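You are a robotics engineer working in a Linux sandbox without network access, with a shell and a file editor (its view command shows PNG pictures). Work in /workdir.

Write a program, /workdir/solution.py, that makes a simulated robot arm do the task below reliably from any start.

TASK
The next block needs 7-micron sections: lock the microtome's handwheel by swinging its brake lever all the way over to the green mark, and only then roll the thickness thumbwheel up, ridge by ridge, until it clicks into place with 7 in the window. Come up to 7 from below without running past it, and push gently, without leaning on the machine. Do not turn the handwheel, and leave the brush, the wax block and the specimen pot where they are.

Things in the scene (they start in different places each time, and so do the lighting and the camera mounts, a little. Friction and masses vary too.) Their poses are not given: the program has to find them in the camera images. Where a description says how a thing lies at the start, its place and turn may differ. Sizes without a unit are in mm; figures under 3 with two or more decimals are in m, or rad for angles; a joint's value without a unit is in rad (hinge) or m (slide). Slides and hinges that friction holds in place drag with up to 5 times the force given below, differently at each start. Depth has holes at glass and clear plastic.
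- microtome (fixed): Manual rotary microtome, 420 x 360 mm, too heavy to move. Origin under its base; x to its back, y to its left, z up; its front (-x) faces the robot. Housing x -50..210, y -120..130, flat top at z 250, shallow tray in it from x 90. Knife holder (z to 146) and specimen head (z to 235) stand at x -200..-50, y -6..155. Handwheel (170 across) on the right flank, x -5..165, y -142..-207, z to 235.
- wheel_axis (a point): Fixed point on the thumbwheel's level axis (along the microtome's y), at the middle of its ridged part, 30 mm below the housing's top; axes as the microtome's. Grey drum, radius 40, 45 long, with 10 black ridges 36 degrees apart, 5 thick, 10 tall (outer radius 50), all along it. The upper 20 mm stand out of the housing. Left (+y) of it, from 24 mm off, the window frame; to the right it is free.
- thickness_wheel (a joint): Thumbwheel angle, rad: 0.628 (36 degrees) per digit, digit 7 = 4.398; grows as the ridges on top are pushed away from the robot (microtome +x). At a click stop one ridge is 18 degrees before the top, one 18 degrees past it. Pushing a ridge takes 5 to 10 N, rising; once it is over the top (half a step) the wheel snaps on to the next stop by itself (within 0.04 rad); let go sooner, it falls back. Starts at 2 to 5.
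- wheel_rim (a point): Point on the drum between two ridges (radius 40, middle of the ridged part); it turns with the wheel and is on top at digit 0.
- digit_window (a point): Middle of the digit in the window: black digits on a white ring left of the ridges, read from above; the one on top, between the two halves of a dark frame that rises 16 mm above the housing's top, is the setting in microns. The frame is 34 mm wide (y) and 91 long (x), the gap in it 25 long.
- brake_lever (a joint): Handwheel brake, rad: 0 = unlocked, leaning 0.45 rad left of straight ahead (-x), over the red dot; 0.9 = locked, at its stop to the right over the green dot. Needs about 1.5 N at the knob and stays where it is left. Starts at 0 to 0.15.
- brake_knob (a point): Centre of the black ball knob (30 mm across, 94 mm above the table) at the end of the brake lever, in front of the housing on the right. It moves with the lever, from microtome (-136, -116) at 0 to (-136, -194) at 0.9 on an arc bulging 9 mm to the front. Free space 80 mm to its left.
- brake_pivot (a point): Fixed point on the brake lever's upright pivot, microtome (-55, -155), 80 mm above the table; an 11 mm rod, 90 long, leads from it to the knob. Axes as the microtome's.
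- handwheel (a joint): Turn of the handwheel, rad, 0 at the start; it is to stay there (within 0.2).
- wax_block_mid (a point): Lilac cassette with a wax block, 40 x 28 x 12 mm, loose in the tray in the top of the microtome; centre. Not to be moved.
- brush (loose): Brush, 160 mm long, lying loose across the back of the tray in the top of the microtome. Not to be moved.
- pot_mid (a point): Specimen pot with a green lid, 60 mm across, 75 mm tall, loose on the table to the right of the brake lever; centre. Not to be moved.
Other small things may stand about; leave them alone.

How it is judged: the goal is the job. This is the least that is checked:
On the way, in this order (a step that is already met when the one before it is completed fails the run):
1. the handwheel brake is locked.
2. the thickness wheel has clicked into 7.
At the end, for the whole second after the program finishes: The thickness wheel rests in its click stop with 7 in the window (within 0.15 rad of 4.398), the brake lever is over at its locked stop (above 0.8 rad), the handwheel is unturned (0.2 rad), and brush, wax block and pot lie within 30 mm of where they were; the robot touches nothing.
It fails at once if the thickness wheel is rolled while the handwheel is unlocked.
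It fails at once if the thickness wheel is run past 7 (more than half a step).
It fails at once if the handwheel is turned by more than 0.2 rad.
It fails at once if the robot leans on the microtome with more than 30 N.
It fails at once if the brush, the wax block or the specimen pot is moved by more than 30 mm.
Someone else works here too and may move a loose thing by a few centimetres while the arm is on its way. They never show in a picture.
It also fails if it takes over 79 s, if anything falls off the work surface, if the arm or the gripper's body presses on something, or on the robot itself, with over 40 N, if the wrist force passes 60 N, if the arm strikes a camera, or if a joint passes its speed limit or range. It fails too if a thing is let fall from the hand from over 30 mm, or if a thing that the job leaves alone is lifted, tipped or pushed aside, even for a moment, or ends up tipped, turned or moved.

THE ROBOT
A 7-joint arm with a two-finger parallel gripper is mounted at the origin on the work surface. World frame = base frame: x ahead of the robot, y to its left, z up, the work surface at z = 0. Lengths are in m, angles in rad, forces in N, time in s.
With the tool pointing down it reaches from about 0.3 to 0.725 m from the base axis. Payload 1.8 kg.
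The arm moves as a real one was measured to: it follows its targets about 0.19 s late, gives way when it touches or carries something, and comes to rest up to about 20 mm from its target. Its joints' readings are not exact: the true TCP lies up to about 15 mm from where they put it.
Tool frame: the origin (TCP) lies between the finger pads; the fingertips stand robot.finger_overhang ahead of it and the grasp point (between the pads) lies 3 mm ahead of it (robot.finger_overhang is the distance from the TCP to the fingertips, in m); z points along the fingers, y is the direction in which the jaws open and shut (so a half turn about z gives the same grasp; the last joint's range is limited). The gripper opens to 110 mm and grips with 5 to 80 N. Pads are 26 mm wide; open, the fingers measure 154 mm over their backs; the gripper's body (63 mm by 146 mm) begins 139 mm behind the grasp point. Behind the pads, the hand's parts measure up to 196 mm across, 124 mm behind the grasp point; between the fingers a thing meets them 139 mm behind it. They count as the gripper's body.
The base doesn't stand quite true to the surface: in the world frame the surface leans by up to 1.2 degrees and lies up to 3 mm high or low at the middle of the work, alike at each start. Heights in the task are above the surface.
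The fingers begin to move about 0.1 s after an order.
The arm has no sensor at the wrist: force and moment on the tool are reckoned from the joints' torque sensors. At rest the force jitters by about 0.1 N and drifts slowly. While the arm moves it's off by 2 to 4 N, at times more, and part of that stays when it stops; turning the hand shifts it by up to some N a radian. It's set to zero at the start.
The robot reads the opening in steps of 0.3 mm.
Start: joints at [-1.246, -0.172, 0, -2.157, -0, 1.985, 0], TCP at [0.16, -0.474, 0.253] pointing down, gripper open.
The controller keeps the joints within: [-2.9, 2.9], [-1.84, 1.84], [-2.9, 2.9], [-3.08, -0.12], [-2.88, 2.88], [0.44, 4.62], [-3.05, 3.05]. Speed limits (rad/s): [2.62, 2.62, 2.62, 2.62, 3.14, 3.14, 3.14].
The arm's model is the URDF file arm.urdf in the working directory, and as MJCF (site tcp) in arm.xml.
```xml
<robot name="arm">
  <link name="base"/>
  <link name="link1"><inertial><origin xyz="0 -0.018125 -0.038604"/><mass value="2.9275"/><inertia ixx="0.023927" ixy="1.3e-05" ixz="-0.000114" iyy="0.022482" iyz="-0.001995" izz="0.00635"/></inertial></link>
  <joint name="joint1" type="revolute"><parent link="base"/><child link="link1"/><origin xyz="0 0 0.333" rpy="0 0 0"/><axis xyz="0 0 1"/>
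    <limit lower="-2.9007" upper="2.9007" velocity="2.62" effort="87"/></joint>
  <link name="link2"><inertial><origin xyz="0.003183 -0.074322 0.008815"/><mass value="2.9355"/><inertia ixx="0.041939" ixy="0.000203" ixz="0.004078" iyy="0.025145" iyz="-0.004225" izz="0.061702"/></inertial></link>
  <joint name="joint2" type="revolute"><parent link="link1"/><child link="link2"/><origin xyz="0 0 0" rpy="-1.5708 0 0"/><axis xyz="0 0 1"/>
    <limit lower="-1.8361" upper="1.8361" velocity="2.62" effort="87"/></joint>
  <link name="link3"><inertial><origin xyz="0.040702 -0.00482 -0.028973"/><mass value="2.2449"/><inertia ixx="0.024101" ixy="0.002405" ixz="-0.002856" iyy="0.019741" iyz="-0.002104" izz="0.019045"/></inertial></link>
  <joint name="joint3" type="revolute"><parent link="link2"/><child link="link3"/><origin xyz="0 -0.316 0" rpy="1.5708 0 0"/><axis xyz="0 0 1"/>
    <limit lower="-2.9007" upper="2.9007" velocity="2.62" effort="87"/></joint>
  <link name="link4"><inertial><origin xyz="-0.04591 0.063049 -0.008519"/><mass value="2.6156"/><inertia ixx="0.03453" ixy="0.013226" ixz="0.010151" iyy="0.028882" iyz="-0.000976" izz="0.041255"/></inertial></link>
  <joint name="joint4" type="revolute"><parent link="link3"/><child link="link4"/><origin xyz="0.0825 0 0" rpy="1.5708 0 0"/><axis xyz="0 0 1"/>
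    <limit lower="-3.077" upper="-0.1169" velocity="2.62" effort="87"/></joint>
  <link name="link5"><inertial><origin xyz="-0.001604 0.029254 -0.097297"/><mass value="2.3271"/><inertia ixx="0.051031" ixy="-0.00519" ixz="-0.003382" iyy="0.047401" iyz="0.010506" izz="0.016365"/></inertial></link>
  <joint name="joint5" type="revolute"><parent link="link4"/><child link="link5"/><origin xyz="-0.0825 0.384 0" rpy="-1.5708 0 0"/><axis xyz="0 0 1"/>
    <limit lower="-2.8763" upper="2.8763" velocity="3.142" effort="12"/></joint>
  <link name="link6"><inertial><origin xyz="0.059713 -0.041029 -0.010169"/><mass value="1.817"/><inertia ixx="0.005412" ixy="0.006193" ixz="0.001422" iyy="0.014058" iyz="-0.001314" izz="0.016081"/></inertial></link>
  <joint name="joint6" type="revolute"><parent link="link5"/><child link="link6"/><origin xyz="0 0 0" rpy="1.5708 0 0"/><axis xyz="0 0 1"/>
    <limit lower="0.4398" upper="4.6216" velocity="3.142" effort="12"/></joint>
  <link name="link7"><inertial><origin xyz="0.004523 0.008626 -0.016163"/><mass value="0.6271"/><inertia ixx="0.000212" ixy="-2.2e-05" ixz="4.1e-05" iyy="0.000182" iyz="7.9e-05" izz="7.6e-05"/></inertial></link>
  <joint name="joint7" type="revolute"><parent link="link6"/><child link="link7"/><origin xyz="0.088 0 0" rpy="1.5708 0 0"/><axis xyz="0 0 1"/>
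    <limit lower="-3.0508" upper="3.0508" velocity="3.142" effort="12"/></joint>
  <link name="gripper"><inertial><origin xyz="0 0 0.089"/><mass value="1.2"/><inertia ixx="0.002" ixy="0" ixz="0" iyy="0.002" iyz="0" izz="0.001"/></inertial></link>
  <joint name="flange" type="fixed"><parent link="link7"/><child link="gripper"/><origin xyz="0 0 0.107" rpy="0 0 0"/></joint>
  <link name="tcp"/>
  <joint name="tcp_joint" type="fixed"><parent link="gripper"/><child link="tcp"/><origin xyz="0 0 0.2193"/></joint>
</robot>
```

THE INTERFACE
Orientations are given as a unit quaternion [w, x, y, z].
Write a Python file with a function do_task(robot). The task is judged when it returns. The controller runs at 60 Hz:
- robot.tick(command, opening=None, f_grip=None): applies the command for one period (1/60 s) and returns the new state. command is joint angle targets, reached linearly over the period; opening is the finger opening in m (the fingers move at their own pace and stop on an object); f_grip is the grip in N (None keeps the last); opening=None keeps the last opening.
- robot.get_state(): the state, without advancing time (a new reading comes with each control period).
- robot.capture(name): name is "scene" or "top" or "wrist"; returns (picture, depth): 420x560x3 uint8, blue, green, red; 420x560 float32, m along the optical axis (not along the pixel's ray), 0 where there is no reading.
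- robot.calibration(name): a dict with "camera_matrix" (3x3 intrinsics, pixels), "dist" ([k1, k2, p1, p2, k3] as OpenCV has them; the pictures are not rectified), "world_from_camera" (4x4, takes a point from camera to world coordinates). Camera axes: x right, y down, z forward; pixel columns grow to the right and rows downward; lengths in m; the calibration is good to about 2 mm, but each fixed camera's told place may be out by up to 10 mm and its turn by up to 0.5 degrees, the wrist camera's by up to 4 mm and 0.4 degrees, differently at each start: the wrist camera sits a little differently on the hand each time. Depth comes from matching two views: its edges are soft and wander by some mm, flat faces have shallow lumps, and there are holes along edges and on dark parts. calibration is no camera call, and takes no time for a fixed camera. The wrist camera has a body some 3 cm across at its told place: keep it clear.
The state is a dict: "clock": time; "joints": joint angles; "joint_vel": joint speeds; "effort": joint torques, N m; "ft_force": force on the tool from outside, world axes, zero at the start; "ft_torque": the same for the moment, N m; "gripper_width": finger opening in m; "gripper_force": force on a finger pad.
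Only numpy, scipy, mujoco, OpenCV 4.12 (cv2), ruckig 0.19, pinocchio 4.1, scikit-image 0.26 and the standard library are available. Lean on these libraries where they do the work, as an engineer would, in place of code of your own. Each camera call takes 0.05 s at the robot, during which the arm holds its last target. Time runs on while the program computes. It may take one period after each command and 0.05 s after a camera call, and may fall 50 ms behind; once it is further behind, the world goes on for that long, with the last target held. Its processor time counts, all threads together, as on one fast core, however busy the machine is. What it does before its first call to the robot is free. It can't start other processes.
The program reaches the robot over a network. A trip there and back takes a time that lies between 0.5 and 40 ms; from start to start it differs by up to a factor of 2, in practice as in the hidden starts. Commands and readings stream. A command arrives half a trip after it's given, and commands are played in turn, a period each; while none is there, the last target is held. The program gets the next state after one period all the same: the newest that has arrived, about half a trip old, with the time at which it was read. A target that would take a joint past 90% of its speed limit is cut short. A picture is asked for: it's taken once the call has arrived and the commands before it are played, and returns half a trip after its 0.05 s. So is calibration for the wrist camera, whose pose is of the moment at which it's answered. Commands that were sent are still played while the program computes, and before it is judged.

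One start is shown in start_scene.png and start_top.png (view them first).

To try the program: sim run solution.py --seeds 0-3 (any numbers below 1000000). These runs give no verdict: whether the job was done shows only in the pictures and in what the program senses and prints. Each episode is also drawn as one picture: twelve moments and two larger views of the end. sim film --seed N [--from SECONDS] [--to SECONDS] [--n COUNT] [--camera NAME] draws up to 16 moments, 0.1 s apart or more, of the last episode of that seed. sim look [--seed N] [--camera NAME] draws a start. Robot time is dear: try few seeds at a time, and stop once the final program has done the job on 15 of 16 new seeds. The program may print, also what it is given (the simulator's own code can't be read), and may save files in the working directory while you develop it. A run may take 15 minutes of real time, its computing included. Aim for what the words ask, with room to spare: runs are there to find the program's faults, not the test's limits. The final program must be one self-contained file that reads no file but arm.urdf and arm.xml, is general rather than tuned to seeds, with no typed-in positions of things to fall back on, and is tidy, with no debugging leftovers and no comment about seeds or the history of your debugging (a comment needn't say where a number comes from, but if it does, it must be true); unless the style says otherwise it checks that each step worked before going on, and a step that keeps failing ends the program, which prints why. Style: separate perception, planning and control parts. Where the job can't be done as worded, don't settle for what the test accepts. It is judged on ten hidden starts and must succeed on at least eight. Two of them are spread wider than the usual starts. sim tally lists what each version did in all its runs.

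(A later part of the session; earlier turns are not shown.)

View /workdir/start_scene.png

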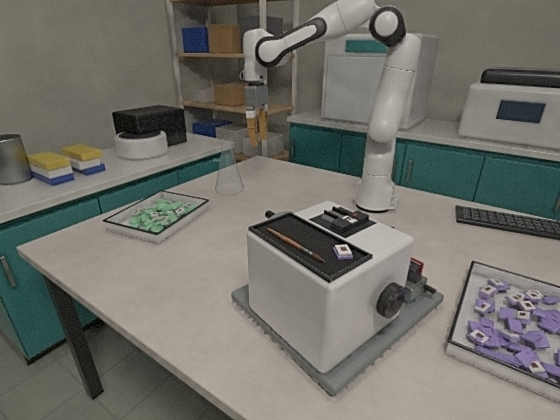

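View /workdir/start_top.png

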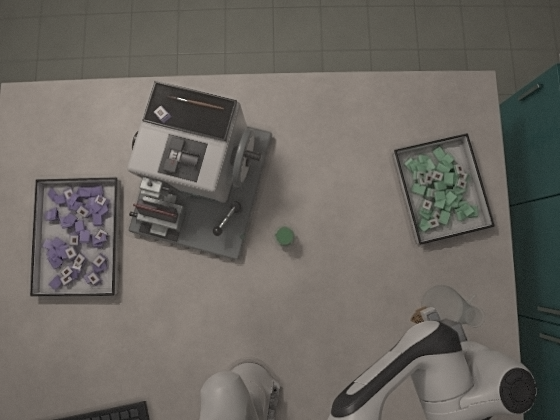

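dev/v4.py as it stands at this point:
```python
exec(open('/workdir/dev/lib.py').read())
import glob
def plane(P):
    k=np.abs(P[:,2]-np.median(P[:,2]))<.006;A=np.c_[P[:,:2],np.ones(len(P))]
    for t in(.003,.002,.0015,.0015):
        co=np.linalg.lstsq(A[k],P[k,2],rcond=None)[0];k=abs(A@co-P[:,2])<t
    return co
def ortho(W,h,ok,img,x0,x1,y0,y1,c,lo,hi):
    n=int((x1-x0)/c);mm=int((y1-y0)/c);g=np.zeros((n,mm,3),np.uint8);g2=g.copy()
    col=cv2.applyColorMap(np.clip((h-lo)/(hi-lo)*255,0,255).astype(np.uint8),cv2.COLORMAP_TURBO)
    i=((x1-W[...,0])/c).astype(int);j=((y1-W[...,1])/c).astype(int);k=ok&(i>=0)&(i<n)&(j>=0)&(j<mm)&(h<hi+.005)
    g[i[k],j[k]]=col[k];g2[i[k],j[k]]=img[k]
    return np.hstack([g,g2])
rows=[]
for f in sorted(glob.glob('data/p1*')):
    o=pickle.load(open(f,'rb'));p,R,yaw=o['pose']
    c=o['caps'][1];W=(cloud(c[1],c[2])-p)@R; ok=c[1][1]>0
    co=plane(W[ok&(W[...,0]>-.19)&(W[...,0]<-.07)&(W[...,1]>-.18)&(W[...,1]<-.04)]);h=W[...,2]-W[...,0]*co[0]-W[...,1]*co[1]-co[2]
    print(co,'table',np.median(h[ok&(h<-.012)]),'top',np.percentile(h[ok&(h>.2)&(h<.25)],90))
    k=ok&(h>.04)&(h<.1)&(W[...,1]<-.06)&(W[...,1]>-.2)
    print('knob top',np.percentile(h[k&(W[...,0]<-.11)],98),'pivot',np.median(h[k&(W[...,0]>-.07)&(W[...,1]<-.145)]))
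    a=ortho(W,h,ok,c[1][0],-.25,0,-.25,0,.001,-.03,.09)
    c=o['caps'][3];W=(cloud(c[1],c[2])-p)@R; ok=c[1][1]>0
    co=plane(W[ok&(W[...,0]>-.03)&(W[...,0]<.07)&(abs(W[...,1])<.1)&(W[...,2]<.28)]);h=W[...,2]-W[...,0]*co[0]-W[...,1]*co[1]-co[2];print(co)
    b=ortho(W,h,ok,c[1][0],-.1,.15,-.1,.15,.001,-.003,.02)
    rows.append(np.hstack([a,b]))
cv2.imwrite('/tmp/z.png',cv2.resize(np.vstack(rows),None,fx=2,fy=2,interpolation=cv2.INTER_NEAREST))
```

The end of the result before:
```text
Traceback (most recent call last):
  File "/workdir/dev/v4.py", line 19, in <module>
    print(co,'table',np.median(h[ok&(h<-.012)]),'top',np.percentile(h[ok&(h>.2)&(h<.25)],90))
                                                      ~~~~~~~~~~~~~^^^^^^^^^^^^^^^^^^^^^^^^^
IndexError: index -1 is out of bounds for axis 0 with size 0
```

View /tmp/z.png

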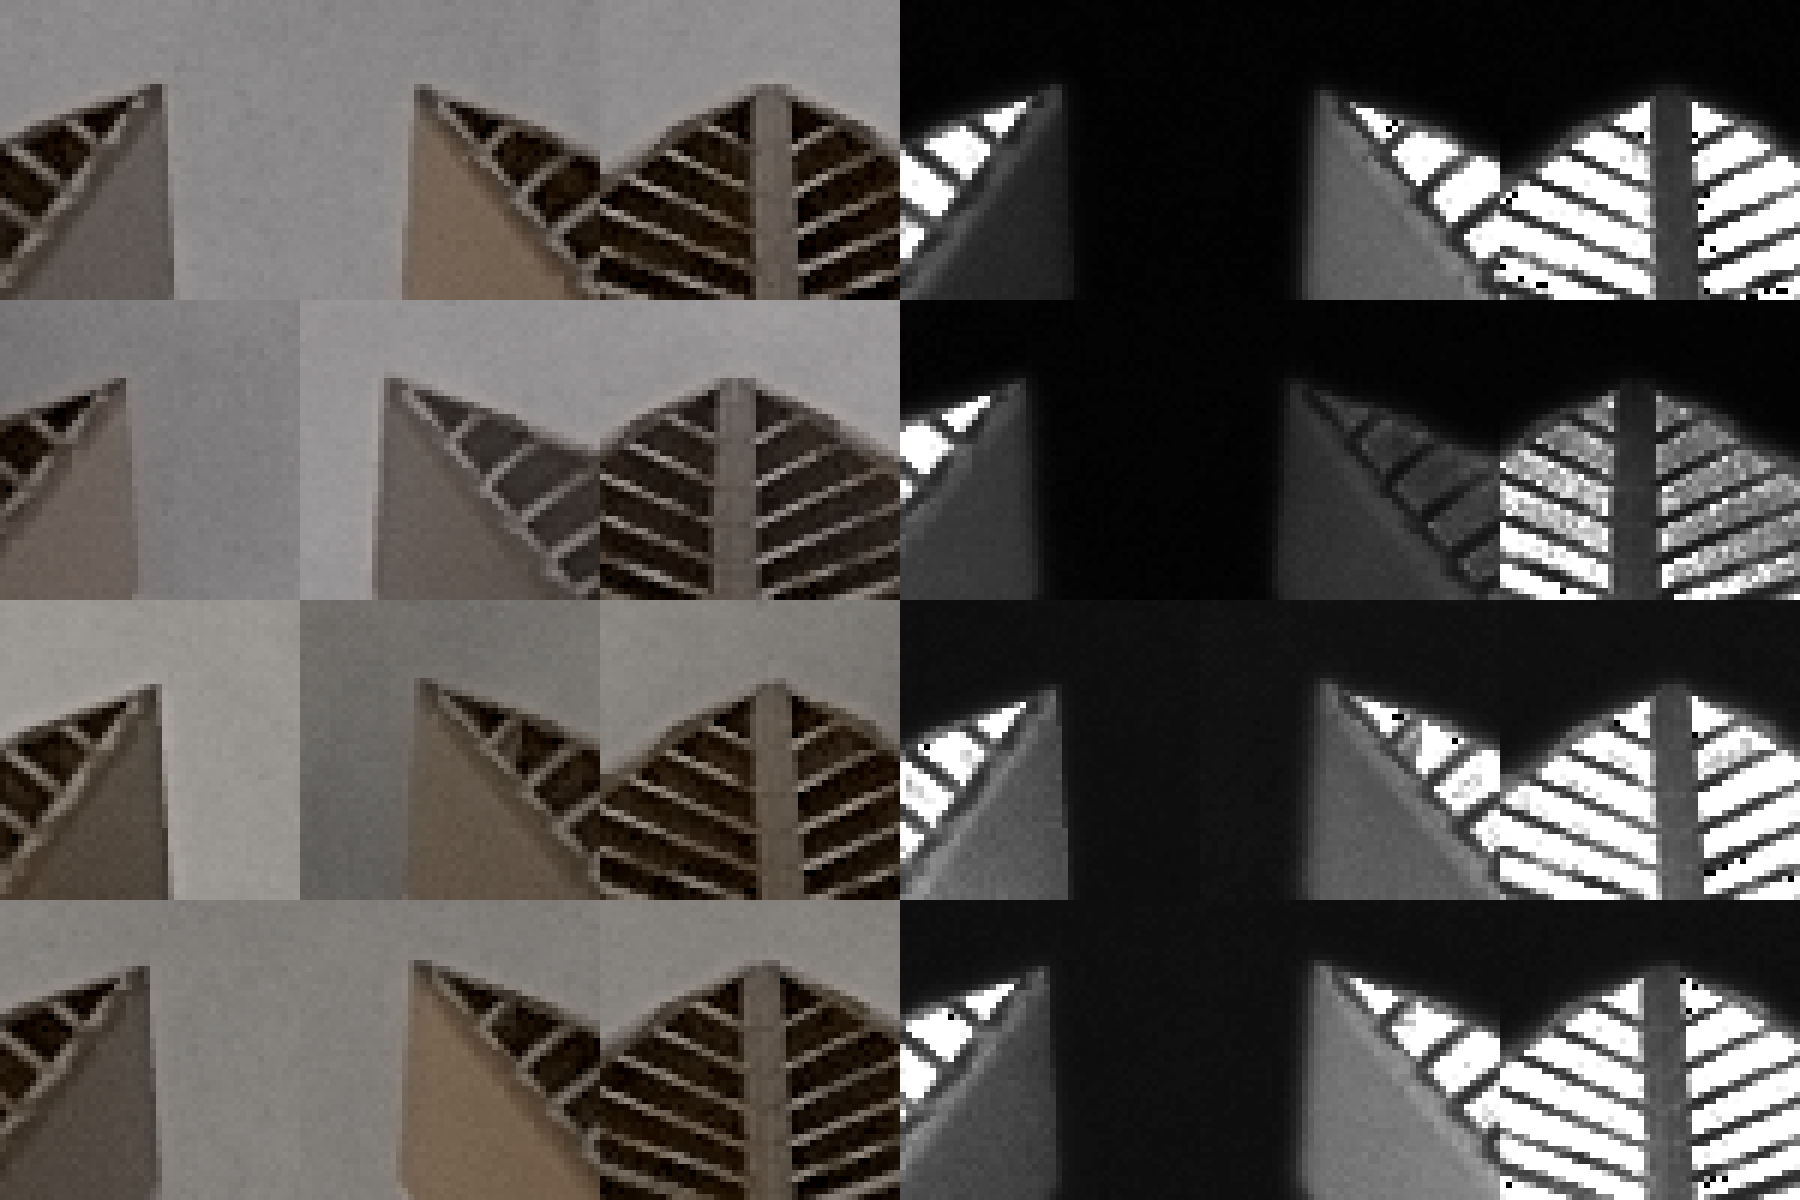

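```bash
cd /workdir; sed -i "s/,'top',np.percentile(h\[ok&(h>.2)&(h<.25)\],90)//" dev/v4.py; python3 dev/v4.py
```

View /tmp/z.png

```text
[ 0.0089 -0.0011  0.244 ] table -0.23122380775600285
knob top 0.06900456683083288 pivot nan
[ 0.0231 -0.0477  0.2556]
[-0.0207 -0.0047  0.2438] table -0.23024720274886518
knob top 0.06578287397423191 pivot nan
[ 0.0477 -0.0318  0.2567]
numpy/_core/fromnumeric.py:3860: RuntimeWarning: Mean of empty slice.
  return _methods._mean(a, axis=axis, dtype=dtype,
numpy/_core/_methods.py:144: RuntimeWarning: invalid value encountered in scalar divide
  ret = ret.dtype.type(ret / rcount)
```

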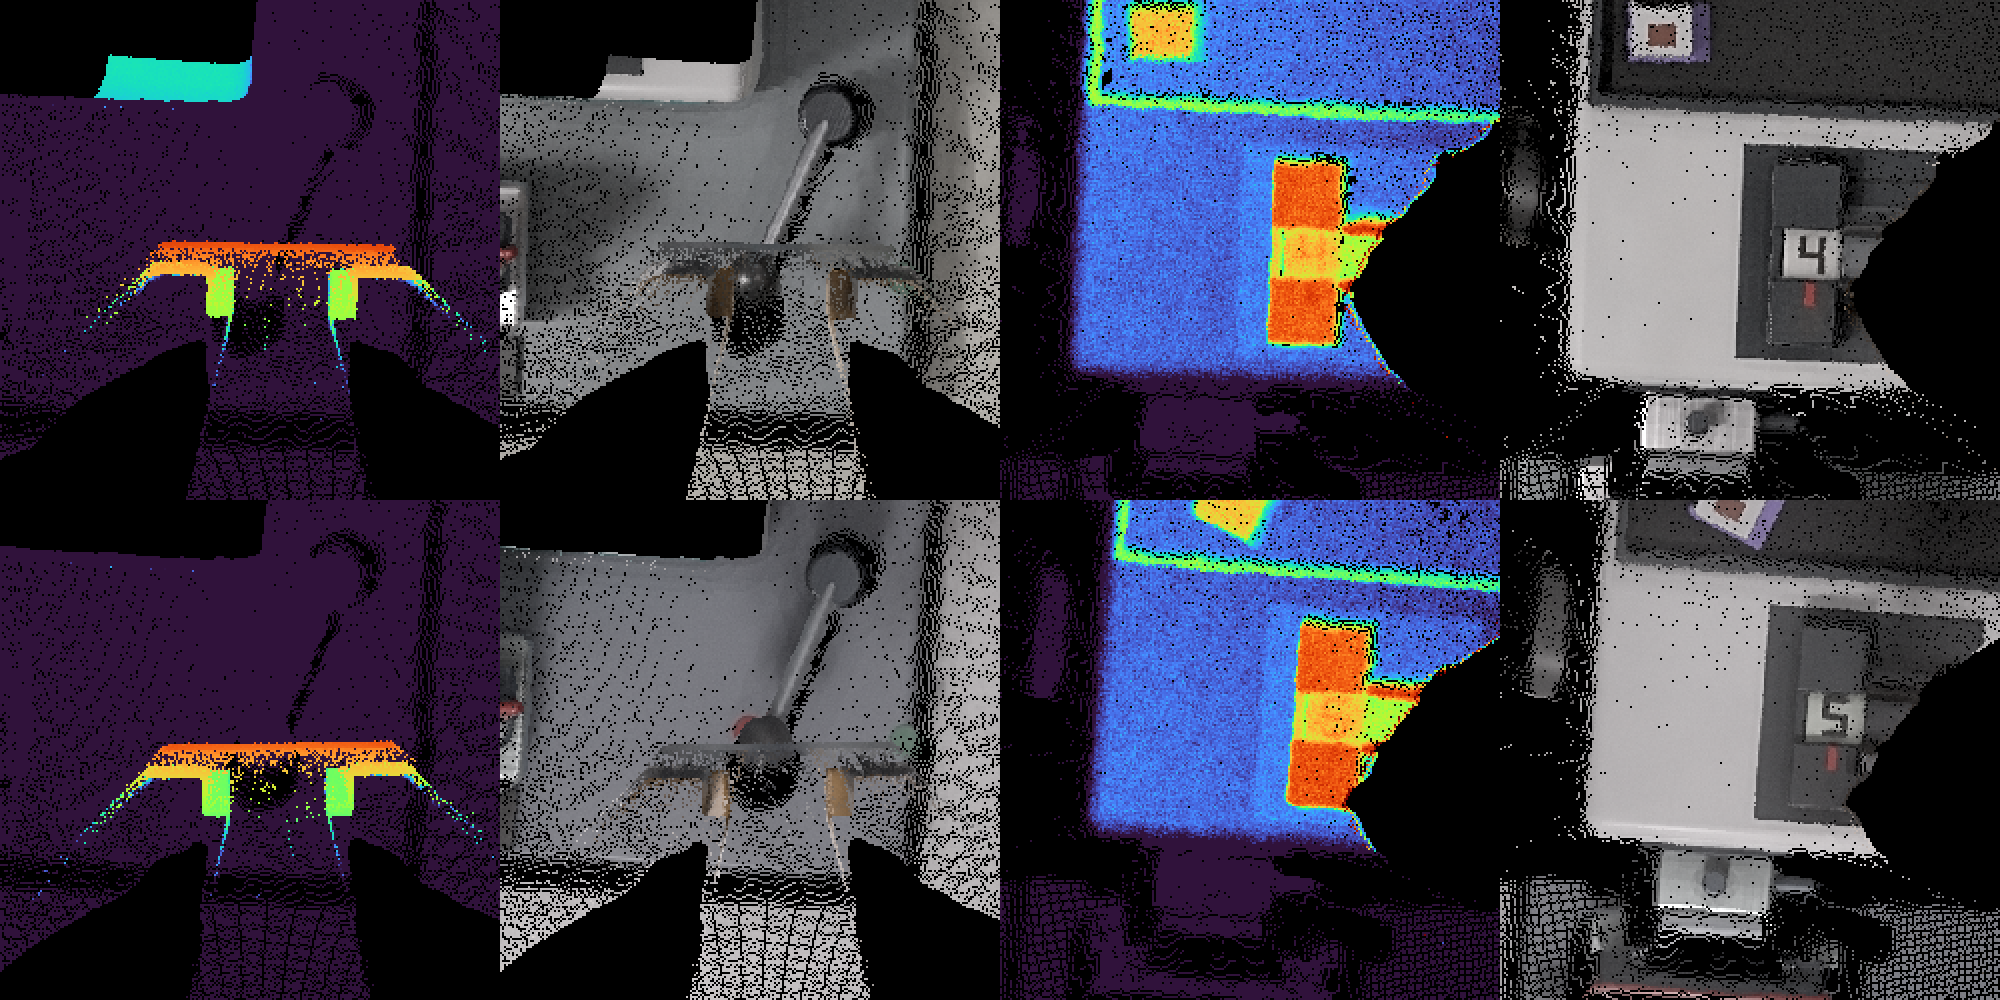

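```bash
cd /workdir; cat > solution.py <<'E'
"""Lock a microtome's handwheel brake, then roll its thickness wheel up to 7.

Perception finds the machine with the top camera, and the lever, the wheel and
the digit with the wrist camera. Planning lays out fingertip paths in the frames
that were found. Control follows them with feedback on the joint readings.
Lengths are in m, angles in rad, forces in N.
"""
from collections import deque
from dataclasses import dataclass
from pathlib import Path

import cv2
import mujoco
import numpy as np
import ruckig
from scipy.optimize import least_squares
from scipy.spatial.transform import Rotation
from scipy.special import expit

DT = 1 / 60
TIME_LIMIT = 79.0
GOAL_DIGIT = 7

# The microtome, in its own frame.
HOUSING_MIDDLE = np.array([0.080, 0.005, 0.250])
HOUSING_HALF = (0.130, 0.125)
BASE_MIDDLE = (0.0, -0.025)
BASE_HALF = (0.210, 0.180)
BASE_TOP = 0.022
PIVOT = np.array([-0.055, -0.155, 0.0])
PIVOT_RADIUS = 0.016
LEVER_LENGTH = 0.090
LEVER_LOCKED = 0.9
ROD_RADIUS = 0.0055
KNOB_RADIUS = 0.015
KNOB_HEIGHT = 0.094

# The thumbwheel, in the wheel frame: on the housing's top, above wheel_axis.
AXIS_DEPTH = 0.030
WINDOW_Y = 0.041
WINDOW_HALF = (0.0455, 0.017)
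RIDGES_HALF = (0.018, 0.024)
RING_RADIUS = 0.043


class TaskError(Exception):
    """A step failed and the job cannot go on."""


@dataclass
class Frame:
    """A rigid pose: the axes R and origin p, in world coordinates."""
    R: np.ndarray
    p: np.ndarray

    def to_world(self, points):
        return np.asarray(points) @ self.R.T + self.p

    def to_local(self, points):
        return (np.asarray(points) - self.p) @ self.R

    def moved(self, offset, yaw=0.0):
        return Frame(self.R @ turn("z", yaw), self.to_world(offset))


WORLD = Frame(np.eye(3), np.zeros(3))


def turn(axis, angle):
    return Rotation.from_euler(axis, angle).as_matrix()


def knob_from_pivot(angle):
    """The knob's centre at a lever angle, from the table under the pivot."""
    lean = angle - LEVER_LOCKED / 2
    return np.array([-LEVER_LENGTH * np.cos(lean), -LEVER_LENGTH * np.sin(lean), KNOB_HEIGHT])


# ---------------------------------------------------------------- perception

FINGER_FACE_X = 0.0095      # tool x of the finger sides that face the wrist camera
DIGIT_PIXEL = 0.0005
DIGIT_SEGMENTS = ("abcdef", "bc", "abdeg", "abcdg", "bcfg",
                  "acdfg", "acdefg", "abc", "abcdefg", "abcdfg")


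class View:
    """One picture with its depth and calibration."""

    def __init__(self, picture, depth, calibration):
        self.grey = cv2.cvtColor(picture, cv2.COLOR_BGR2GRAY).astype(np.float32)
        self.depth = depth
        self.matrix = np.asarray(calibration["camera_matrix"], float)
        self.dist = np.asarray(calibration["dist"], float)
        pose = np.array(calibration["world_from_camera"], float)
        self.camera = Frame(pose[:3, :3], pose[:3, 3])

    def points(self, frame, stride=1):
        """The depth readings as points in the given frame."""
        rows, cols = np.nonzero(self.depth[::stride, ::stride] > 0)
        rows, cols = rows * stride, cols * stride
        pixels = np.column_stack([cols, rows]).astype(np.float32)[:, None]
        rays = cv2.undistortPoints(pixels, self.matrix, self.dist)[:, 0]
        local = np.column_stack([rays, np.ones(len(rays))]) * self.depth[rows, cols, None]
        return frame.to_local(self.camera.to_world(local))

    def brightness(self, grid):
        """The picture sampled at a two-dimensional grid of world points."""
        local = self.camera.to_local(grid).reshape(-1, 3)
        pixels, _ = cv2.projectPoints(local, np.zeros(3), np.zeros(3), self.matrix, self.dist)
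        pixels = pixels.reshape(*grid.shape[:2], 2).astype(np.float32)
        return cv2.remap(self.grey, pixels, None, cv2.INTER_LINEAR)


def within(points, low, high):
    return points[np.all((points > low) & (points < high), axis=1)]


def box_distance(xy, middle, half):
    return np.max(np.abs(xy - middle) - half, axis=1)


def level(frame, points, what):
    """The frame tilted and raised to lie in the main flat face among its points."""
    if len(points) < 200:
        raise TaskError(f"{what} is not in view")
    terms = np.column_stack([points[:, :2], np.ones(len(points))])
    error = points[:, 2] - np.median(points[:, 2])
    for band in (0.008, 0.005, 0.003, 0.002, 0.002):
        near = np.abs(error) < band
        plane = np.linalg.lstsq(terms[near], points[near, 2], rcond=None)[0]
        error = points[:, 2] - terms @ plane
    tilt = Rotation.from_rotvec([np.arctan(plane[1]), -np.arctan(plane[0]), 0]).as_matrix()
    return Frame(frame.R @ tilt, frame.to_world([0, 0, plane[2]]))


def fit_outline(points, raised, distance, start, what):
    """Planar pose (x, y, yaw) at which an outline best encloses the raised points.

    distance gives the signed distance from the outline, negative inside it.
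    """
    def edge_distance(pose, xy):
        c, s = np.cos(pose[2]), np.sin(pose[2])
        return distance((xy - pose[:2]) @ np.array([[c, -s], [s, c]]))

    pose = np.array(start, float)
    for softness in (0.006, 0.003, 0.001):
        near = np.abs(edge_distance(pose, points[:, :2])) < 0.004 + 4 * softness
        xy, wanted = points[near, :2], raised[near]
        if min(wanted.sum(), (~wanted).sum()) < 30:
            raise TaskError(f"the outline of {what} is not in view")
        fit = least_squares(lambda p: expit(-edge_distance(p, xy) / softness) - wanted,
                            pose, x_scale=(0.01, 0.01, 0.1), xtol=1e-4, max_nfev=15)
        pose = fit.x
    if np.mean(np.abs(fit.fun) > 0.5) > 0.25:
        raise TaskError(f"the outline of {what} does not fit what is seen")
    return pose


def largest_patch(points, cell, least_width):
    """Middle and direction of the largest area the points cover, thin parts left out."""
    if len(points) == 0:
        return None
    corner = points[:, :2].min(axis=0) - least_width
    cells = ((points[:, :2] - corner) / cell).astype(int)
    size = int(least_width / cell) | 1
    grid = np.zeros(cells.max(axis=0) + size, np.uint8)
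    grid[tuple(cells.T)] = 1
    grid = cv2.morphologyEx(grid, cv2.MORPH_CLOSE, np.ones((3, 3), np.uint8))
    grid = cv2.morphologyEx(grid, cv2.MORPH_OPEN,
                            cv2.getStructuringElement(cv2.MORPH_ELLIPSE, (size, size)))
    count, labels, stats, _ = cv2.connectedComponentsWithStats(grid)
    if count < 2:
        return None
    patch = np.argwhere(labels == 1 + np.argmax(stats[1:, cv2.CC_STAT_AREA]))
    middle, _, degrees = cv2.minAreaRect(patch.astype(np.float32))
    return corner + (np.array(middle) + 0.5) * cell, np.radians(degrees)


def find_microtome(view):
    """The microtome's frame, from the top camera."""
    points = view.points(WORLD)
    high = within(points, (0.2, -0.7, 0.225), (1.2, 0.7, 0.300))
    patch = largest_patch(high, 0.005, 0.10)
    if patch is None:
        raise TaskError("the microtome is not in view")
    middle, direction = patch

    # The top is nearly square; its back half holds the dark tray.
    tray = np.stack(np.meshgrid(np.linspace(0.03, 0.10, 8), np.linspace(-0.09, 0.09, 12), 0), -1)
    height = np.median(high[:, 2])
    turns = [WORLD.moved([*middle, height], direction + k * np.pi / 2) for k in range(4)]
    top = min(turns, key=lambda f: view.brightness(f.to_world(tray[:, :, 0])).mean())

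    around = within(top.to_local(points), (-0.2, -0.2, -0.3), (0.2, 0.2, 0.04))
    flat = level(top, within(around, (-0.11, -0.11, -0.03), (0.11, 0.11, 0.03)), "the housing")
    around = flat.to_local(top.to_world(around))
    x, y, yaw = fit_outline(around, around[:, 2] > -0.010,
                            lambda xy: box_distance(xy, 0, HOUSING_HALF), (0, 0, 0), "the housing")
    return top.moved([x, y, 0], yaw).moved(-HOUSING_MIDDLE)


def find_camera_error(view, hand):
    """How far, in tool axes, the wrist camera sees the shut fingers from where they are."""
    fingers = within(view.points(hand), (-0.005, -0.06, -0.10), (0.025, 0.06, -0.03))
    if len(fingers) < 1000:
        raise TaskError("the wrist camera does not see the fingers")
    spine = fingers[np.abs(fingers[:, 1]) < 0.015]
    return np.array([np.median(spine[:, 0]) - FINGER_FACE_X, np.mean(fingers[:, 1]), 0.0])


def lever_distance(xy):
    """Signed distance from the lever's outline, pivot at the origin and knob along -x."""
    pivot = np.hypot(xy[:, 0], xy[:, 1]) - PIVOT_RADIUS
    knob = np.hypot(xy[:, 0] + LEVER_LENGTH, xy[:, 1]) - KNOB_RADIUS
    rod = box_distance(xy, (-LEVER_LENGTH / 2, 0), (LEVER_LENGTH / 2, ROD_RADIUS))
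    return np.minimum(np.minimum(pivot, knob), rod)


def find_lever(view, machine):
    """A frame on the table under the brake's pivot, and the lever's angle."""
    points = view.points(machine)
    base = level(machine, within(points, (-0.19, -0.18, -0.01), (-0.07, -0.04, 0.055)),
                 "the microtome's base")
    points = base.to_local(machine.to_world(points))

    corner = within(points, (-0.26, -0.25, -0.04), (-0.03, -0.03, 0.008))[::2]
    x, y, yaw = fit_outline(corner, corner[:, 2] > -BASE_TOP / 2,
                            lambda xy: box_distance(xy, BASE_MIDDLE, BASE_HALF),
                            (0, 0, 0), "the microtome's base")
    pivot = base.moved([x, y, -BASE_TOP], yaw).moved(PIVOT)

    near = within(pivot.to_local(base.to_world(points)), (-0.12, -0.07, -0.01), (0.03, 0.07, 0.115))
    near = near[(near[:, 0] < -0.015) | (near[:, 1] < 0.025)]       # not the housing
    raised = near[:, 2] > 0.065
    knob = near[raised & (near[:, 0] < -0.065)]
    if len(knob) < 50:
        raise TaskError("the brake's knob is not in view")
    knob = np.median(knob, axis=0)
    x, y, lean = fit_outline(near, raised, lever_distance,
                             (0, 0, np.arctan2(-knob[1], -knob[0])), "the brake lever")
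    return pivot.moved([x, y, 0]), lean + LEVER_LOCKED / 2


def thumbwheel_distance(xy):
    """Signed distance from the outline of the window frame and the ridged drum."""
    return np.minimum(box_distance(xy, (0, WINDOW_Y), WINDOW_HALF),
                      box_distance(xy, 0, RIDGES_HALF))


def find_wheel(view, machine):
    """The wheel frame: on the housing's top, above the middle of the ridged part."""
    top = machine.moved([0, 0, HOUSING_MIDDLE[2]])
    points = within(view.points(top), (-0.06, -0.10, -0.03), (0.10, 0.11, 0.04))
    flat = level(top, within(points, (-0.03, -1, -1), (0.075, 1, 1)), "the housing's top")
    points = within(flat.to_local(top.to_world(points)), (-1, -1, -0.004), (1, 1, 0.022))

    window = largest_patch(points[points[:, 2] > 0.009], 0.002, 0.030)
    if window is None:
        raise TaskError("the window frame is not in view")
    raised = points[:, 2] > 0.007
    wide = points[raised & (np.abs(np.abs(points[:, 0] - window[0][0]) - 0.032) < 0.008)]
    start = (window[0][0], np.median(wide[:, 1]) - WINDOW_Y, 0)
    x, y, yaw = fit_outline(points, raised, thumbwheel_distance, start, "the thumbwheel")
    return flat.moved([x, y, 0], yaw)


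def digit_template(segments):
    """A seven-segment digit, ink 1 on 0, upright and at DIGIT_PIXEL scale."""
    high, wide, stroke, margin = 38, 25, 6, 3
    waist = (high - stroke) // 2
    upper, lower = (0, waist + stroke), (waist, high)
    left, right, across = (0, stroke), (wide - stroke, wide), (0, wide)
    spans = {"a": ((0, stroke), across), "b": (upper, right), "c": (lower, right),
             "d": ((high - stroke, high), across), "e": (lower, left), "f": (upper, left),
             "g": ((waist, waist + stroke), across)}
    ink = np.zeros((high, wide), np.float32)
    for name in segments:
        rows, cols = spans[name]
        ink[slice(*rows), slice(*cols)] = 1
    return cv2.GaussianBlur(np.pad(ink, ((1, 1), (margin, margin))), (0, 0), 1.0)


DIGIT_TEMPLATES = [digit_template(segments) for segments in DIGIT_SEGMENTS]


def window_ink(view, wheel):
    """The ring in the window, unrolled and upright; 0 where white, towards 1 where black."""
    along, across = np.meshgrid(np.arange(0.016, -0.016, -DIGIT_PIXEL),
                                np.arange(0.014, -0.018, -DIGIT_PIXEL), indexing="ij")
    angle = along / RING_RADIUS
    ring = np.stack([RING_RADIUS * np.sin(angle), WINDOW_Y + across,
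                     RING_RADIUS * np.cos(angle) - AXIS_DEPTH], -1)
    grey = cv2.GaussianBlur(view.brightness(wheel.to_world(ring)), (0, 0), 0.7)
    white = np.percentile(grey, 90, axis=1, keepdims=True)          # by row, against shadows
    return np.clip(1 - grey / np.maximum(white, 0.3 * white.max() + 1), 0, 1).astype(np.float32)


def read_digit(view, wheel):
    """The digit in the window, or None if it cannot be told for certain."""
    ink = window_ink(view, wheel)
    scores = np.array([cv2.matchTemplate(ink, template, cv2.TM_CCOEFF_NORMED).max()
                       for template in DIGIT_TEMPLATES])
    second, best = np.sort(scores)[-2:]
    return int(np.argmax(scores)) if best > 0.7 and best - second > 0.04 else None


# ------------------------------------------------------------------ planning

TRAVEL_HEIGHT = 0.34        # fingertips above the table, clear of the whole machine
CAGE_OPENING = 0.046        # the knob lies loose between the pads
HAND_LEAN = np.radians(12)  # stands the wedge-shaped fingers' pushing side nearly upright
POINT_DOWN = np.diag([1.0, -1.0, -1.0])


def lever_hand(frame):
    """Hand axes at the lever: fingers down, jaws across the lever."""
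    return frame.R @ POINT_DOWN


def wheel_hand(frame):
    """Hand axes at the wheel: fingertip edge along the ridges, camera over the window."""
    return frame.R @ turn("y", -HAND_LEAN) @ turn("z", np.pi / 2) @ POINT_DOWN


def lever_lookout(machine, height):
    """A fingertip place from which the camera sees the whole sweep of the lever."""
    return machine.to_world(PIVOT + [-0.095, 0, height])


def wheel_lookout(machine):
    """A fingertip place from which the camera sees the front half of the housing's top."""
    return machine.to_world([0.02, -0.08, 0.32])


def cage_place(pivot, angle, lift=0.0):
    """The fingertip place that has the knob midway between the pads."""
    return pivot.to_world(knob_from_pivot(angle) + [0, 0, lift - KNOB_RADIUS])


def lever_sweep(pivot, angle):
    """The path on which the left pad takes the knob to its stop, and a little beyond."""
    slack = pivot.R @ [0, KNOB_RADIUS - CAGE_OPENING / 2, 0]
    return [cage_place(pivot, a) + slack for a in np.linspace(angle, LEVER_LOCKED + 0.1, 16)]


def touch_spot(wheel, height):
    """A place over the bare housing to the right of the wheel."""
    return wheel.to_world([0, -0.05, height])


@dataclass
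class Stroke:
    """Fingertip places for rolling the wheel on by one ridge."""
    hover: np.ndarray
    start: np.ndarray
    push: list
    clear: np.ndarray


def plan_stroke(wheel, misses):
    """Down in front of the near ridge, then over the drum to its top and no further.

    The push ends midway between the ridges' resting places, so that it cannot carry a
    second ridge over. After a miss it runs a little lower and longer.
    """
    sink, extra = 0.001 * misses, 0.0015 * misses

    def at(x, z):
        return wheel.to_world([x, -0.004, z])

    return Stroke(hover=at(-0.032, 0.032), start=at(-0.032, 0.008 - sink),
                  push=[at(-0.022, 0.008 - sink), at(-0.009, 0.012 - sink),
                        at(extra - 0.002, 0.0125 - sink)],
                  clear=at(extra - 0.002, 0.032))


def progress(length, speed, acceleration):
    """Smooth rest-to-rest travel over a length, one value for each control period."""
    request, curve = ruckig.InputParameter(1), ruckig.Trajectory(1)
    request.target_position = [length]
    request.max_velocity = [speed]
    request.max_acceleration = [acceleration]
    request.max_jerk = [8 * acceleration]
    ruckig.Ruckig(1).calculate(request, curve)
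    times = np.arange(DT, curve.duration + DT, DT)
    return np.array([curve.at_time(min(t, curve.duration))[0][0] for t in times])


def trajectory(start, waypoints, axes, speed):
    """Poses for each control period along straight pieces, turning evenly to the axes."""
    corners = np.array([start.p, *waypoints])
    marks = np.r_[0, np.cumsum(np.linalg.norm(np.diff(corners, axis=0), axis=1) + 1e-9)]
    swing = Rotation.from_matrix(axes @ start.R.T).as_rotvec()
    length = max(marks[-1], 0.2 * np.linalg.norm(swing), 1e-3)
    shares = progress(length, speed, max(0.15, 2 * speed)) / length
    places = np.column_stack([np.interp(shares * marks[-1], marks, c) for c in corners.T])
    turns = Rotation.from_rotvec(np.outer(shares, swing)).as_matrix()
    return [Frame(R @ start.R, p) for R, p in zip(turns, places)]


# ------------------------------------------------------------------- control

FAST, BRISK, SLOW, CREEP = 0.30, 0.10, 0.04, 0.02       # fingertip speeds, m/s
GRIP = 40.0
FORCE_LIMIT = 20.0


class Kinematics:
    """The pose of the fingertips, with the tool's axes, for joint angles and back."""

    def __init__(self, overhang):
        self.model = mujoco.MjModel.from_xml_path(str(Path("arm.xml")))
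        self.model.site("tcp").pos[2] += overhang
        self.model.site("tcp").sameframe = 0
        self.data = mujoco.MjData(self.model)
        self.site = self.data.site("tcp")
        self.low, self.high = (self.model.jnt_range + [0.05, -0.05]).T

    def forward(self, joints):
        self.data.qpos[:] = joints
        mujoco.mj_kinematics(self.model, self.data)
        return Frame(self.site.xmat.reshape(3, 3).copy(), self.site.xpos.copy())

    def inverse(self, goal, joints):
        """Joints for a pose close to that of the given ones; the third joint keeps still."""
        jacobian = np.zeros((6, 7))
        for _ in range(2):
            pose = self.forward(joints)
            mujoco.mj_comPos(self.model, self.data)
            mujoco.mj_jacSite(self.model, self.data, jacobian[:3], jacobian[3:], self.site.id)
            jacobian[:, 2] = 0
            error = np.r_[goal.p - pose.p, cv2.Rodrigues(goal.R @ pose.R.T)[0][:, 0]]
            step = jacobian.T @ np.linalg.solve(jacobian @ jacobian.T + 1e-4 * np.eye(6), error)
            joints = np.clip(joints + np.clip(step, -0.017, 0.017), self.low, self.high)
        return joints


class Arm:
    """Leads the fingertips along paths; a PI loop makes up for sag, friction and load."""
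    LAG_PERIODS = 12
    GAIN_P, GAIN_I = 0.6, 4.0
    MAX_ERROR, MAX_TRIM = 0.008, 0.035

    def __init__(self, robot):
        self.robot = robot
        self.kinematics = Kinematics(robot.finger_overhang)
        self.state = robot.get_state()
        self.joints = np.array(self.state["joints"], float)
        self.opening = 0.0
        self.tip = self.goal = self.kinematics.forward(self.joints)
        self.goals = deque([self.goal.p] * self.LAG_PERIODS, self.LAG_PERIODS)
        self.places = deque([self.tip.p], 15)
        self.forces = deque([self.state["ft_force"]], 6)
        self.trim = np.zeros(3)

    @property
    def clock(self):
        return self.state["clock"]

    @property
    def force(self):
        return np.mean(self.forces, axis=0)

    @property
    def recent_travel(self):
        """How far the fingertips went in the last quarter of a second."""
        return self.places[-1] - self.places[0]

    def _tick(self):
        self.state = self.robot.tick(self.joints, self.opening, GRIP)
        self.tip = self.kinematics.forward(self.state["joints"])
        self.goals.append(self.goal.p)
        self.places.append(self.tip.p)
        self.forces.append(self.state["ft_force"])

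    def _servo(self, goal, gain):
        error = gain * np.clip(self.goals[0] - self.tip.p, -self.MAX_ERROR, self.MAX_ERROR)
        self.trim = np.clip(self.trim + self.GAIN_I * DT * error, -self.MAX_TRIM, self.MAX_TRIM)
        self.goal = goal
        target = Frame(goal.R, goal.p + self.trim + self.GAIN_P * error)
        self.joints = self.kinematics.inverse(target, self.joints)
        self._tick()

    def move(self, waypoints, speed, axes=None, until=None, linger=0.0, gain=1.0,
             limit=FORCE_LIMIT):
        """Follow a path and linger at its end; True if until() cut that short."""
        poses = trajectory(self.goal, waypoints, self.goal.R if axes is None else axes, speed)
        rest = self.force
        for pose in poses + poses[-1:] * round(linger / DT):
            self._servo(pose, gain)
            if until is not None and until():
                return True
            if np.linalg.norm(self.force - rest) > limit:
                self.let_up(np.zeros(3))
                raise TaskError("the hand met more resistance than it should")
        return False

    def settle(self, tolerance=0.0015, timeout=1.5):
        """Stay at the goal until the fingertips have come to it."""
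        def arrived():
            return (np.linalg.norm(self.tip.p - self.goal.p) < tolerance
                    and np.linalg.norm(self.recent_travel) < 2 * tolerance)
        self.move([self.goal.p], SLOW, until=arrived, linger=timeout)

    def let_up(self, trim):
        """Stop pushing: take the present place as the goal, with a trim that holds no load."""
        self.goal = Frame(self.goal.R, self.tip.p)
        self.goals.extend([self.tip.p] * self.LAG_PERIODS)
        self.trim = trim.copy()

    def stand_still(self):
        """Hold the joint targets until the arm and the fingers are at rest."""
        for _ in range(round(1.5 / DT)):
            self._tick()
            if (np.linalg.norm(self.recent_travel) < 0.0004
                    and abs(self.state["gripper_width"] - self.opening) < 0.002):
                return


# ------------------------------------------------------------------- the job

class Job:
    ATTEMPTS = 3
    STROKE_TIME = 6.5

    def __init__(self, robot):
        self.robot = robot
        self.arm = Arm(robot)
        self.camera_error = np.zeros(3)

    def run(self):
        machine = self.observe("top", find_microtome)
        self.rise()
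        self.camera_error = self.observe("wrist", lambda v: find_camera_error(v, self.arm.tip))
        self.lock_brake(machine)
        self.rise()
        self.set_thickness(self.locate_wheel(machine))

    def observe(self, camera, find, *known):
        """What find makes of a picture; takes another one if it fails."""
        for attempt in range(self.ATTEMPTS):
            if camera == "wrist":
                self.arm.stand_still()
            view = View(*self.robot.capture(camera), self.robot.calibration(camera))
            if camera == "wrist":
                view.camera.p -= self.arm.tip.R @ self.camera_error
            try:
                return find(view, *known)
            except TaskError:
                if attempt == self.ATTEMPTS - 1:
                    raise

    def rise(self):
        place = self.arm.goal.p
        self.arm.move([[place[0], place[1], max(place[2], TRAVEL_HEIGHT)]], FAST)

    def lock_brake(self, machine):
        arm = self.arm
        arm.opening = CAGE_OPENING
        arm.move([lever_lookout(machine, TRAVEL_HEIGHT)], FAST, lever_hand(machine))
        for attempt in range(self.ATTEMPTS + 1):
            arm.move([lever_lookout(machine, 0.17)], FAST)
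            arm.settle(0.004)
            pivot, angle = self.observe("wrist", find_lever, machine)
            print(f"brake lever at {angle:.2f} rad")
            if angle > LEVER_LOCKED - 0.05:
                return
            if attempt < self.ATTEMPTS:
                self.swing_lever(pivot, angle)
        raise TaskError("the brake lever did not reach its locked stop")

    def swing_lever(self, pivot, angle):
        arm = self.arm
        arm.move([cage_place(pivot, angle, 0.045)], BRISK, lever_hand(pivot))
        arm.settle(0.003)
        arm.move([cage_place(pivot, angle)], BRISK)
        arm.settle(0.003)

        sweep = lever_sweep(pivot, angle)
        rightward = -pivot.R[:, 1]
        free_trim, rest = arm.trim.copy(), arm.force
        drag = []

        def at_stop():
            push = (rest - arm.force) @ rightward
            if (sweep[-1] - arm.tip.p) @ rightward > 0.018:
                drag.append(push)
                return False
            sliding = np.median(drag[-30:]) if drag else 8.0
            halted = arm.recent_travel @ rightward < 0.001
            return push > sliding + (2.5 if halted else 7.0)

        arm.move(sweep, SLOW, until=at_stop, linger=1.0)
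        arm.let_up(free_trim)
        back = arm.tip.p - (CAGE_OPENING / 2 - KNOB_RADIUS) * rightward
        arm.move([back], SLOW)
        arm.settle(0.003)
        arm.move([back + 0.045 * pivot.R[:, 2]], BRISK)

    def locate_wheel(self, machine):
        """The wheel frame, its height taken from a light touch on the housing."""
        arm = self.arm
        arm.opening = 0.0
        arm.move([wheel_lookout(machine)], FAST, wheel_hand(machine))
        arm.settle(0.004)
        wheel = self.observe("wrist", find_wheel, machine)

        arm.move([touch_spot(wheel, 0.014)], BRISK, wheel_hand(wheel))
        arm.settle(0.002)
        up, free_trim, rest = wheel.R[:, 2], arm.trim.copy(), arm.force

        def touching():
            return (arm.force - rest) @ up > 4.0 and abs(arm.recent_travel @ up) < 0.0004

        touched = arm.move([touch_spot(wheel, -0.012)], CREEP / 2, until=touching, linger=1.0,
                           gain=0.5)
        height = wheel.to_local(arm.tip.p)[2]
        arm.let_up(free_trim)
        arm.move([touch_spot(wheel, 0.036)], BRISK)
        if not touched or abs(height) > 0.009:
            raise TaskError("the housing's top was not felt where it was seen")
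        return wheel.moved([0, 0, height])

    def check_digit(self, wheel):
        """Go to the stroke's start and read the window, from other sides if need be."""
        hover = plan_stroke(wheel, 0).hover
        for shift in ([0, 0, 0], [0.02, -0.02, 0.005], [0.05, -0.02, 0.03]):
            self.arm.move([hover + wheel.R @ shift], BRISK)
            self.arm.settle(0.003)
            digit = self.observe("wrist", read_digit, wheel)
            if digit is not None:
                print(f"window shows {digit}")
                return digit
        raise TaskError("the digit in the window cannot be read")

    def set_thickness(self, wheel):
        digit, misses = self.check_digit(wheel), 0
        while digit != GOAL_DIGIT:
            if digit > GOAL_DIGIT:
                raise TaskError(f"the wheel stands at {digit}, past {GOAL_DIGIT}")
            if misses > self.ATTEMPTS:
                raise TaskError(f"the wheel does not move on from {digit}")
            if self.arm.clock > TIME_LIMIT - self.STROKE_TIME:
                raise TaskError(f"time ran out with the wheel at {digit}")
            self.push_ridge(wheel, plan_stroke(wheel, misses))
            before, digit = digit, self.check_digit(wheel)
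            if digit not in (before, before + 1):
                raise TaskError(f"the window went from {before} to {digit}")
            misses = misses + 1 if digit == before else 0

    def push_ridge(self, wheel, stroke):
        arm = self.arm
        if np.linalg.norm(arm.goal.p - stroke.hover) > 0.002:
            arm.move([stroke.hover], BRISK)
            arm.settle(0.003)
        arm.move([stroke.start], SLOW)
        arm.settle()

        onward, free_trim, rest = wheel.R[:, 0], arm.trim.copy(), arm.force

        def over_or_stuck():
            return ((stroke.push[-1] - arm.tip.p) @ onward < 0.001
                    or np.linalg.norm(arm.force - rest) > FORCE_LIMIT - 2)

        arm.move(stroke.push, CREEP, until=over_or_stuck, linger=1.0)
        arm.let_up(free_trim)
        arm.move([stroke.clear], BRISK)
        arm.settle(0.004, 0.5)


def do_task(robot):
    job = Job(robot)
    try:
        job.run()
        print("done: brake locked, thickness at 7")
    except TaskError as error:
        print(f"stopped: {error}")
    job.rise()
    job.arm.stand_still()
E
cat > dev/tp.py <<'E'
import sys;sys.path.insert(0,'/workdir')
from solution import *
import glob,pickle,time
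np.set_printoptions(precision=4,suppress=True,linewidth=150)
K=Kinematics(.022)
def yaw(f):return np.degrees(np.arctan2(f.R[1,0],f.R[0,0])).round(2)
for f in sorted(glob.glob('data/p0*')):
    o=pickle.load(open(f,'rb'));t=time.time();m=find_microtome(View(*o['top'][0],o['top'][1]))
    print(m.p,yaw(m),time.time()-t,find_camera_error(View(*o['closed'][0],o['closed'][1]),K.forward(o['s']['joints'])))
ims=[]
for f in sorted(glob.glob('data/p1*')):
    o=pickle.load(open(f,'rb'));m=find_microtome(View(*o['top'][0],o['top'][1]));print(m.p,yaw(m))
    for c in o['caps']:
        v=View(*c[1],c[2]);t=time.time()
        if 'lever' in c[0]:
            p,a=find_lever(v,m);print(c[0],m.to_local(p.p),yaw(p),a,time.time()-t)
        else:
            w=find_wheel(v,m);ink=window_ink(v,w)
            print(c[0],m.to_local(w.p),yaw(w),round(time.time()-t,2),read_digit(v,w),np.array([cv2.matchTemplate(ink,T,cv2.TM_CCOEFF_NORMED).max() for T in DIGIT_TEMPLATES]).round(2),find_camera_error(v,K.forward(c[3]['joints'])))
            ims.append(ink)
T=np.zeros_like(ims[0]);a=DIGIT_TEMPLATES[5];T[12:12+a.shape[0],16:16+a.shape[1]]=a
cv2.imwrite('/tmp/z.png',cv2.resize(np.vstack([np.hstack(ims[:6]+[T]),np.hstack(ims[6:]+[T])])*255,None,fx=4,fy=4,interpolation=0))
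E
OMP_NUM_THREADS=1 python3 dev/tp.py
```

View /tmp/z.png

```text
[0.5969 0.0089 0.0107] 9.4 0.08712363243103027 [-0.0012  0.0015  0.    ]
[0.6549 0.034  0.0028] -16.82 0.06681489944458008 [ 0.0001 -0.0013  0.    ]
[ 0.569  -0.0258  0.0068] 5.54 0.07188081741333008 [-0.0003  0.0028  0.    ]
[0.5402 0.0199 0.0058] 25.72 0.07612919807434082 [0.0017 0.0009 0.    ]
[ 0.569  -0.0258  0.0068] 5.54
lever_hi [-0.07   -0.1823  0.0112] 4.96 0.04709040030867828 0.12420916557312012
lever_lo [-0.0652 -0.1776  0.011 ] 4.95 0.04498236265316213 0.17040419578552246
wheel_hi [ 0.0121 -0.0546  0.2515] 4.07 0.21 4 [0.63 0.6  0.43 0.54 0.99 0.56 0.61 0.52 0.62 0.7 ] [-0.0003  0.0026  0.    ]
wheel_lo [ 0.0125 -0.0532  0.2512] 4.65 0.23 4 [0.58 0.63 0.37 0.54 0.98 0.53 0.53 0.53 0.61 0.68] [-0.0004  0.0027  0.    ]
w [ 0.0119 -0.0526  0.2514] 4.1 0.26 4 [0.53 0.63 0.31 0.55 0.98 0.54 0.46 0.55 0.61 0.69] [-0.0004  0.0025  0.    ]
w [ 0.012  -0.0531  0.2513] 4.55 0.23 4 [0.53 0.61 0.32 0.55 0.98 0.55 0.48 0.57 0.61 0.69] [-0.0003  0.0027  0.    ]
w [ 0.012  -0.0533  0.2514] 4.38 0.19 4 [0.59 0.61 0.35 0.54 0.97 0.54 0.53 0.53 0.6  0.69] [-0.0003  0.0025  0.    ]
w [ 0.0125 -0.0533  0.2514] 4.43 0.22 4 [0.62 0.63 0.42 0.55 0.98 0.55 0.57 0.53 0.61 0.69] [-0.0004  0.0026  0.    ]
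[0.6549 0.034  0.0028] -16.82
lever_hi [-0.0396 -0.1838  0.0166] -18.25 0.09593419188306795 0.1180410385131836
lever_lo [-0.0406 -0.1763  0.0159] -18.18 0.10501765028898846 0.17097711563110352
wheel_hi [ 0.0325 -0.0605  0.2576] -18.99 0.15 5 [0.59 0.41 0.52 0.73 0.56 0.95 0.85 0.39 0.75 0.84] [-0.     -0.0011  0.    ]
wheel_lo [ 0.0318 -0.059   0.2575] -19.09 0.22 5 [0.58 0.45 0.47 0.71 0.58 0.94 0.82 0.41 0.73 0.84] [-0.     -0.0012  0.    ]
w [ 0.0312 -0.0586  0.2573] -18.63 0.19 5 [0.62 0.42 0.54 0.75 0.6  0.91 0.81 0.47 0.77 0.86] [-0.     -0.0013  0.    ]
w [ 0.0316 -0.0589  0.2575] -19.03 0.24 5 [0.57 0.42 0.48 0.7  0.58 0.93 0.83 0.4  0.73 0.83] [-0.     -0.0012  0.    ]
w [ 0.0318 -0.0593  0.2575] -19.01 0.18 5 [0.61 0.4  0.5  0.72 0.57 0.94 0.85 0.41 0.76 0.84] [ 0.     -0.0012  0.    ]
w [ 0.0317 -0.0592  0.2575] -19.14 0.23 5 [0.58 0.42 0.48 0.7  0.57 0.93 0.83 0.4  0.73 0.83] [ 0.     -0.0011  0.    ]
[ WARN:0@4.542] global loadsave.cpp:1063 imwrite_ Unsupported depth image for selected encoder is fallbacked to CV_8U.
```

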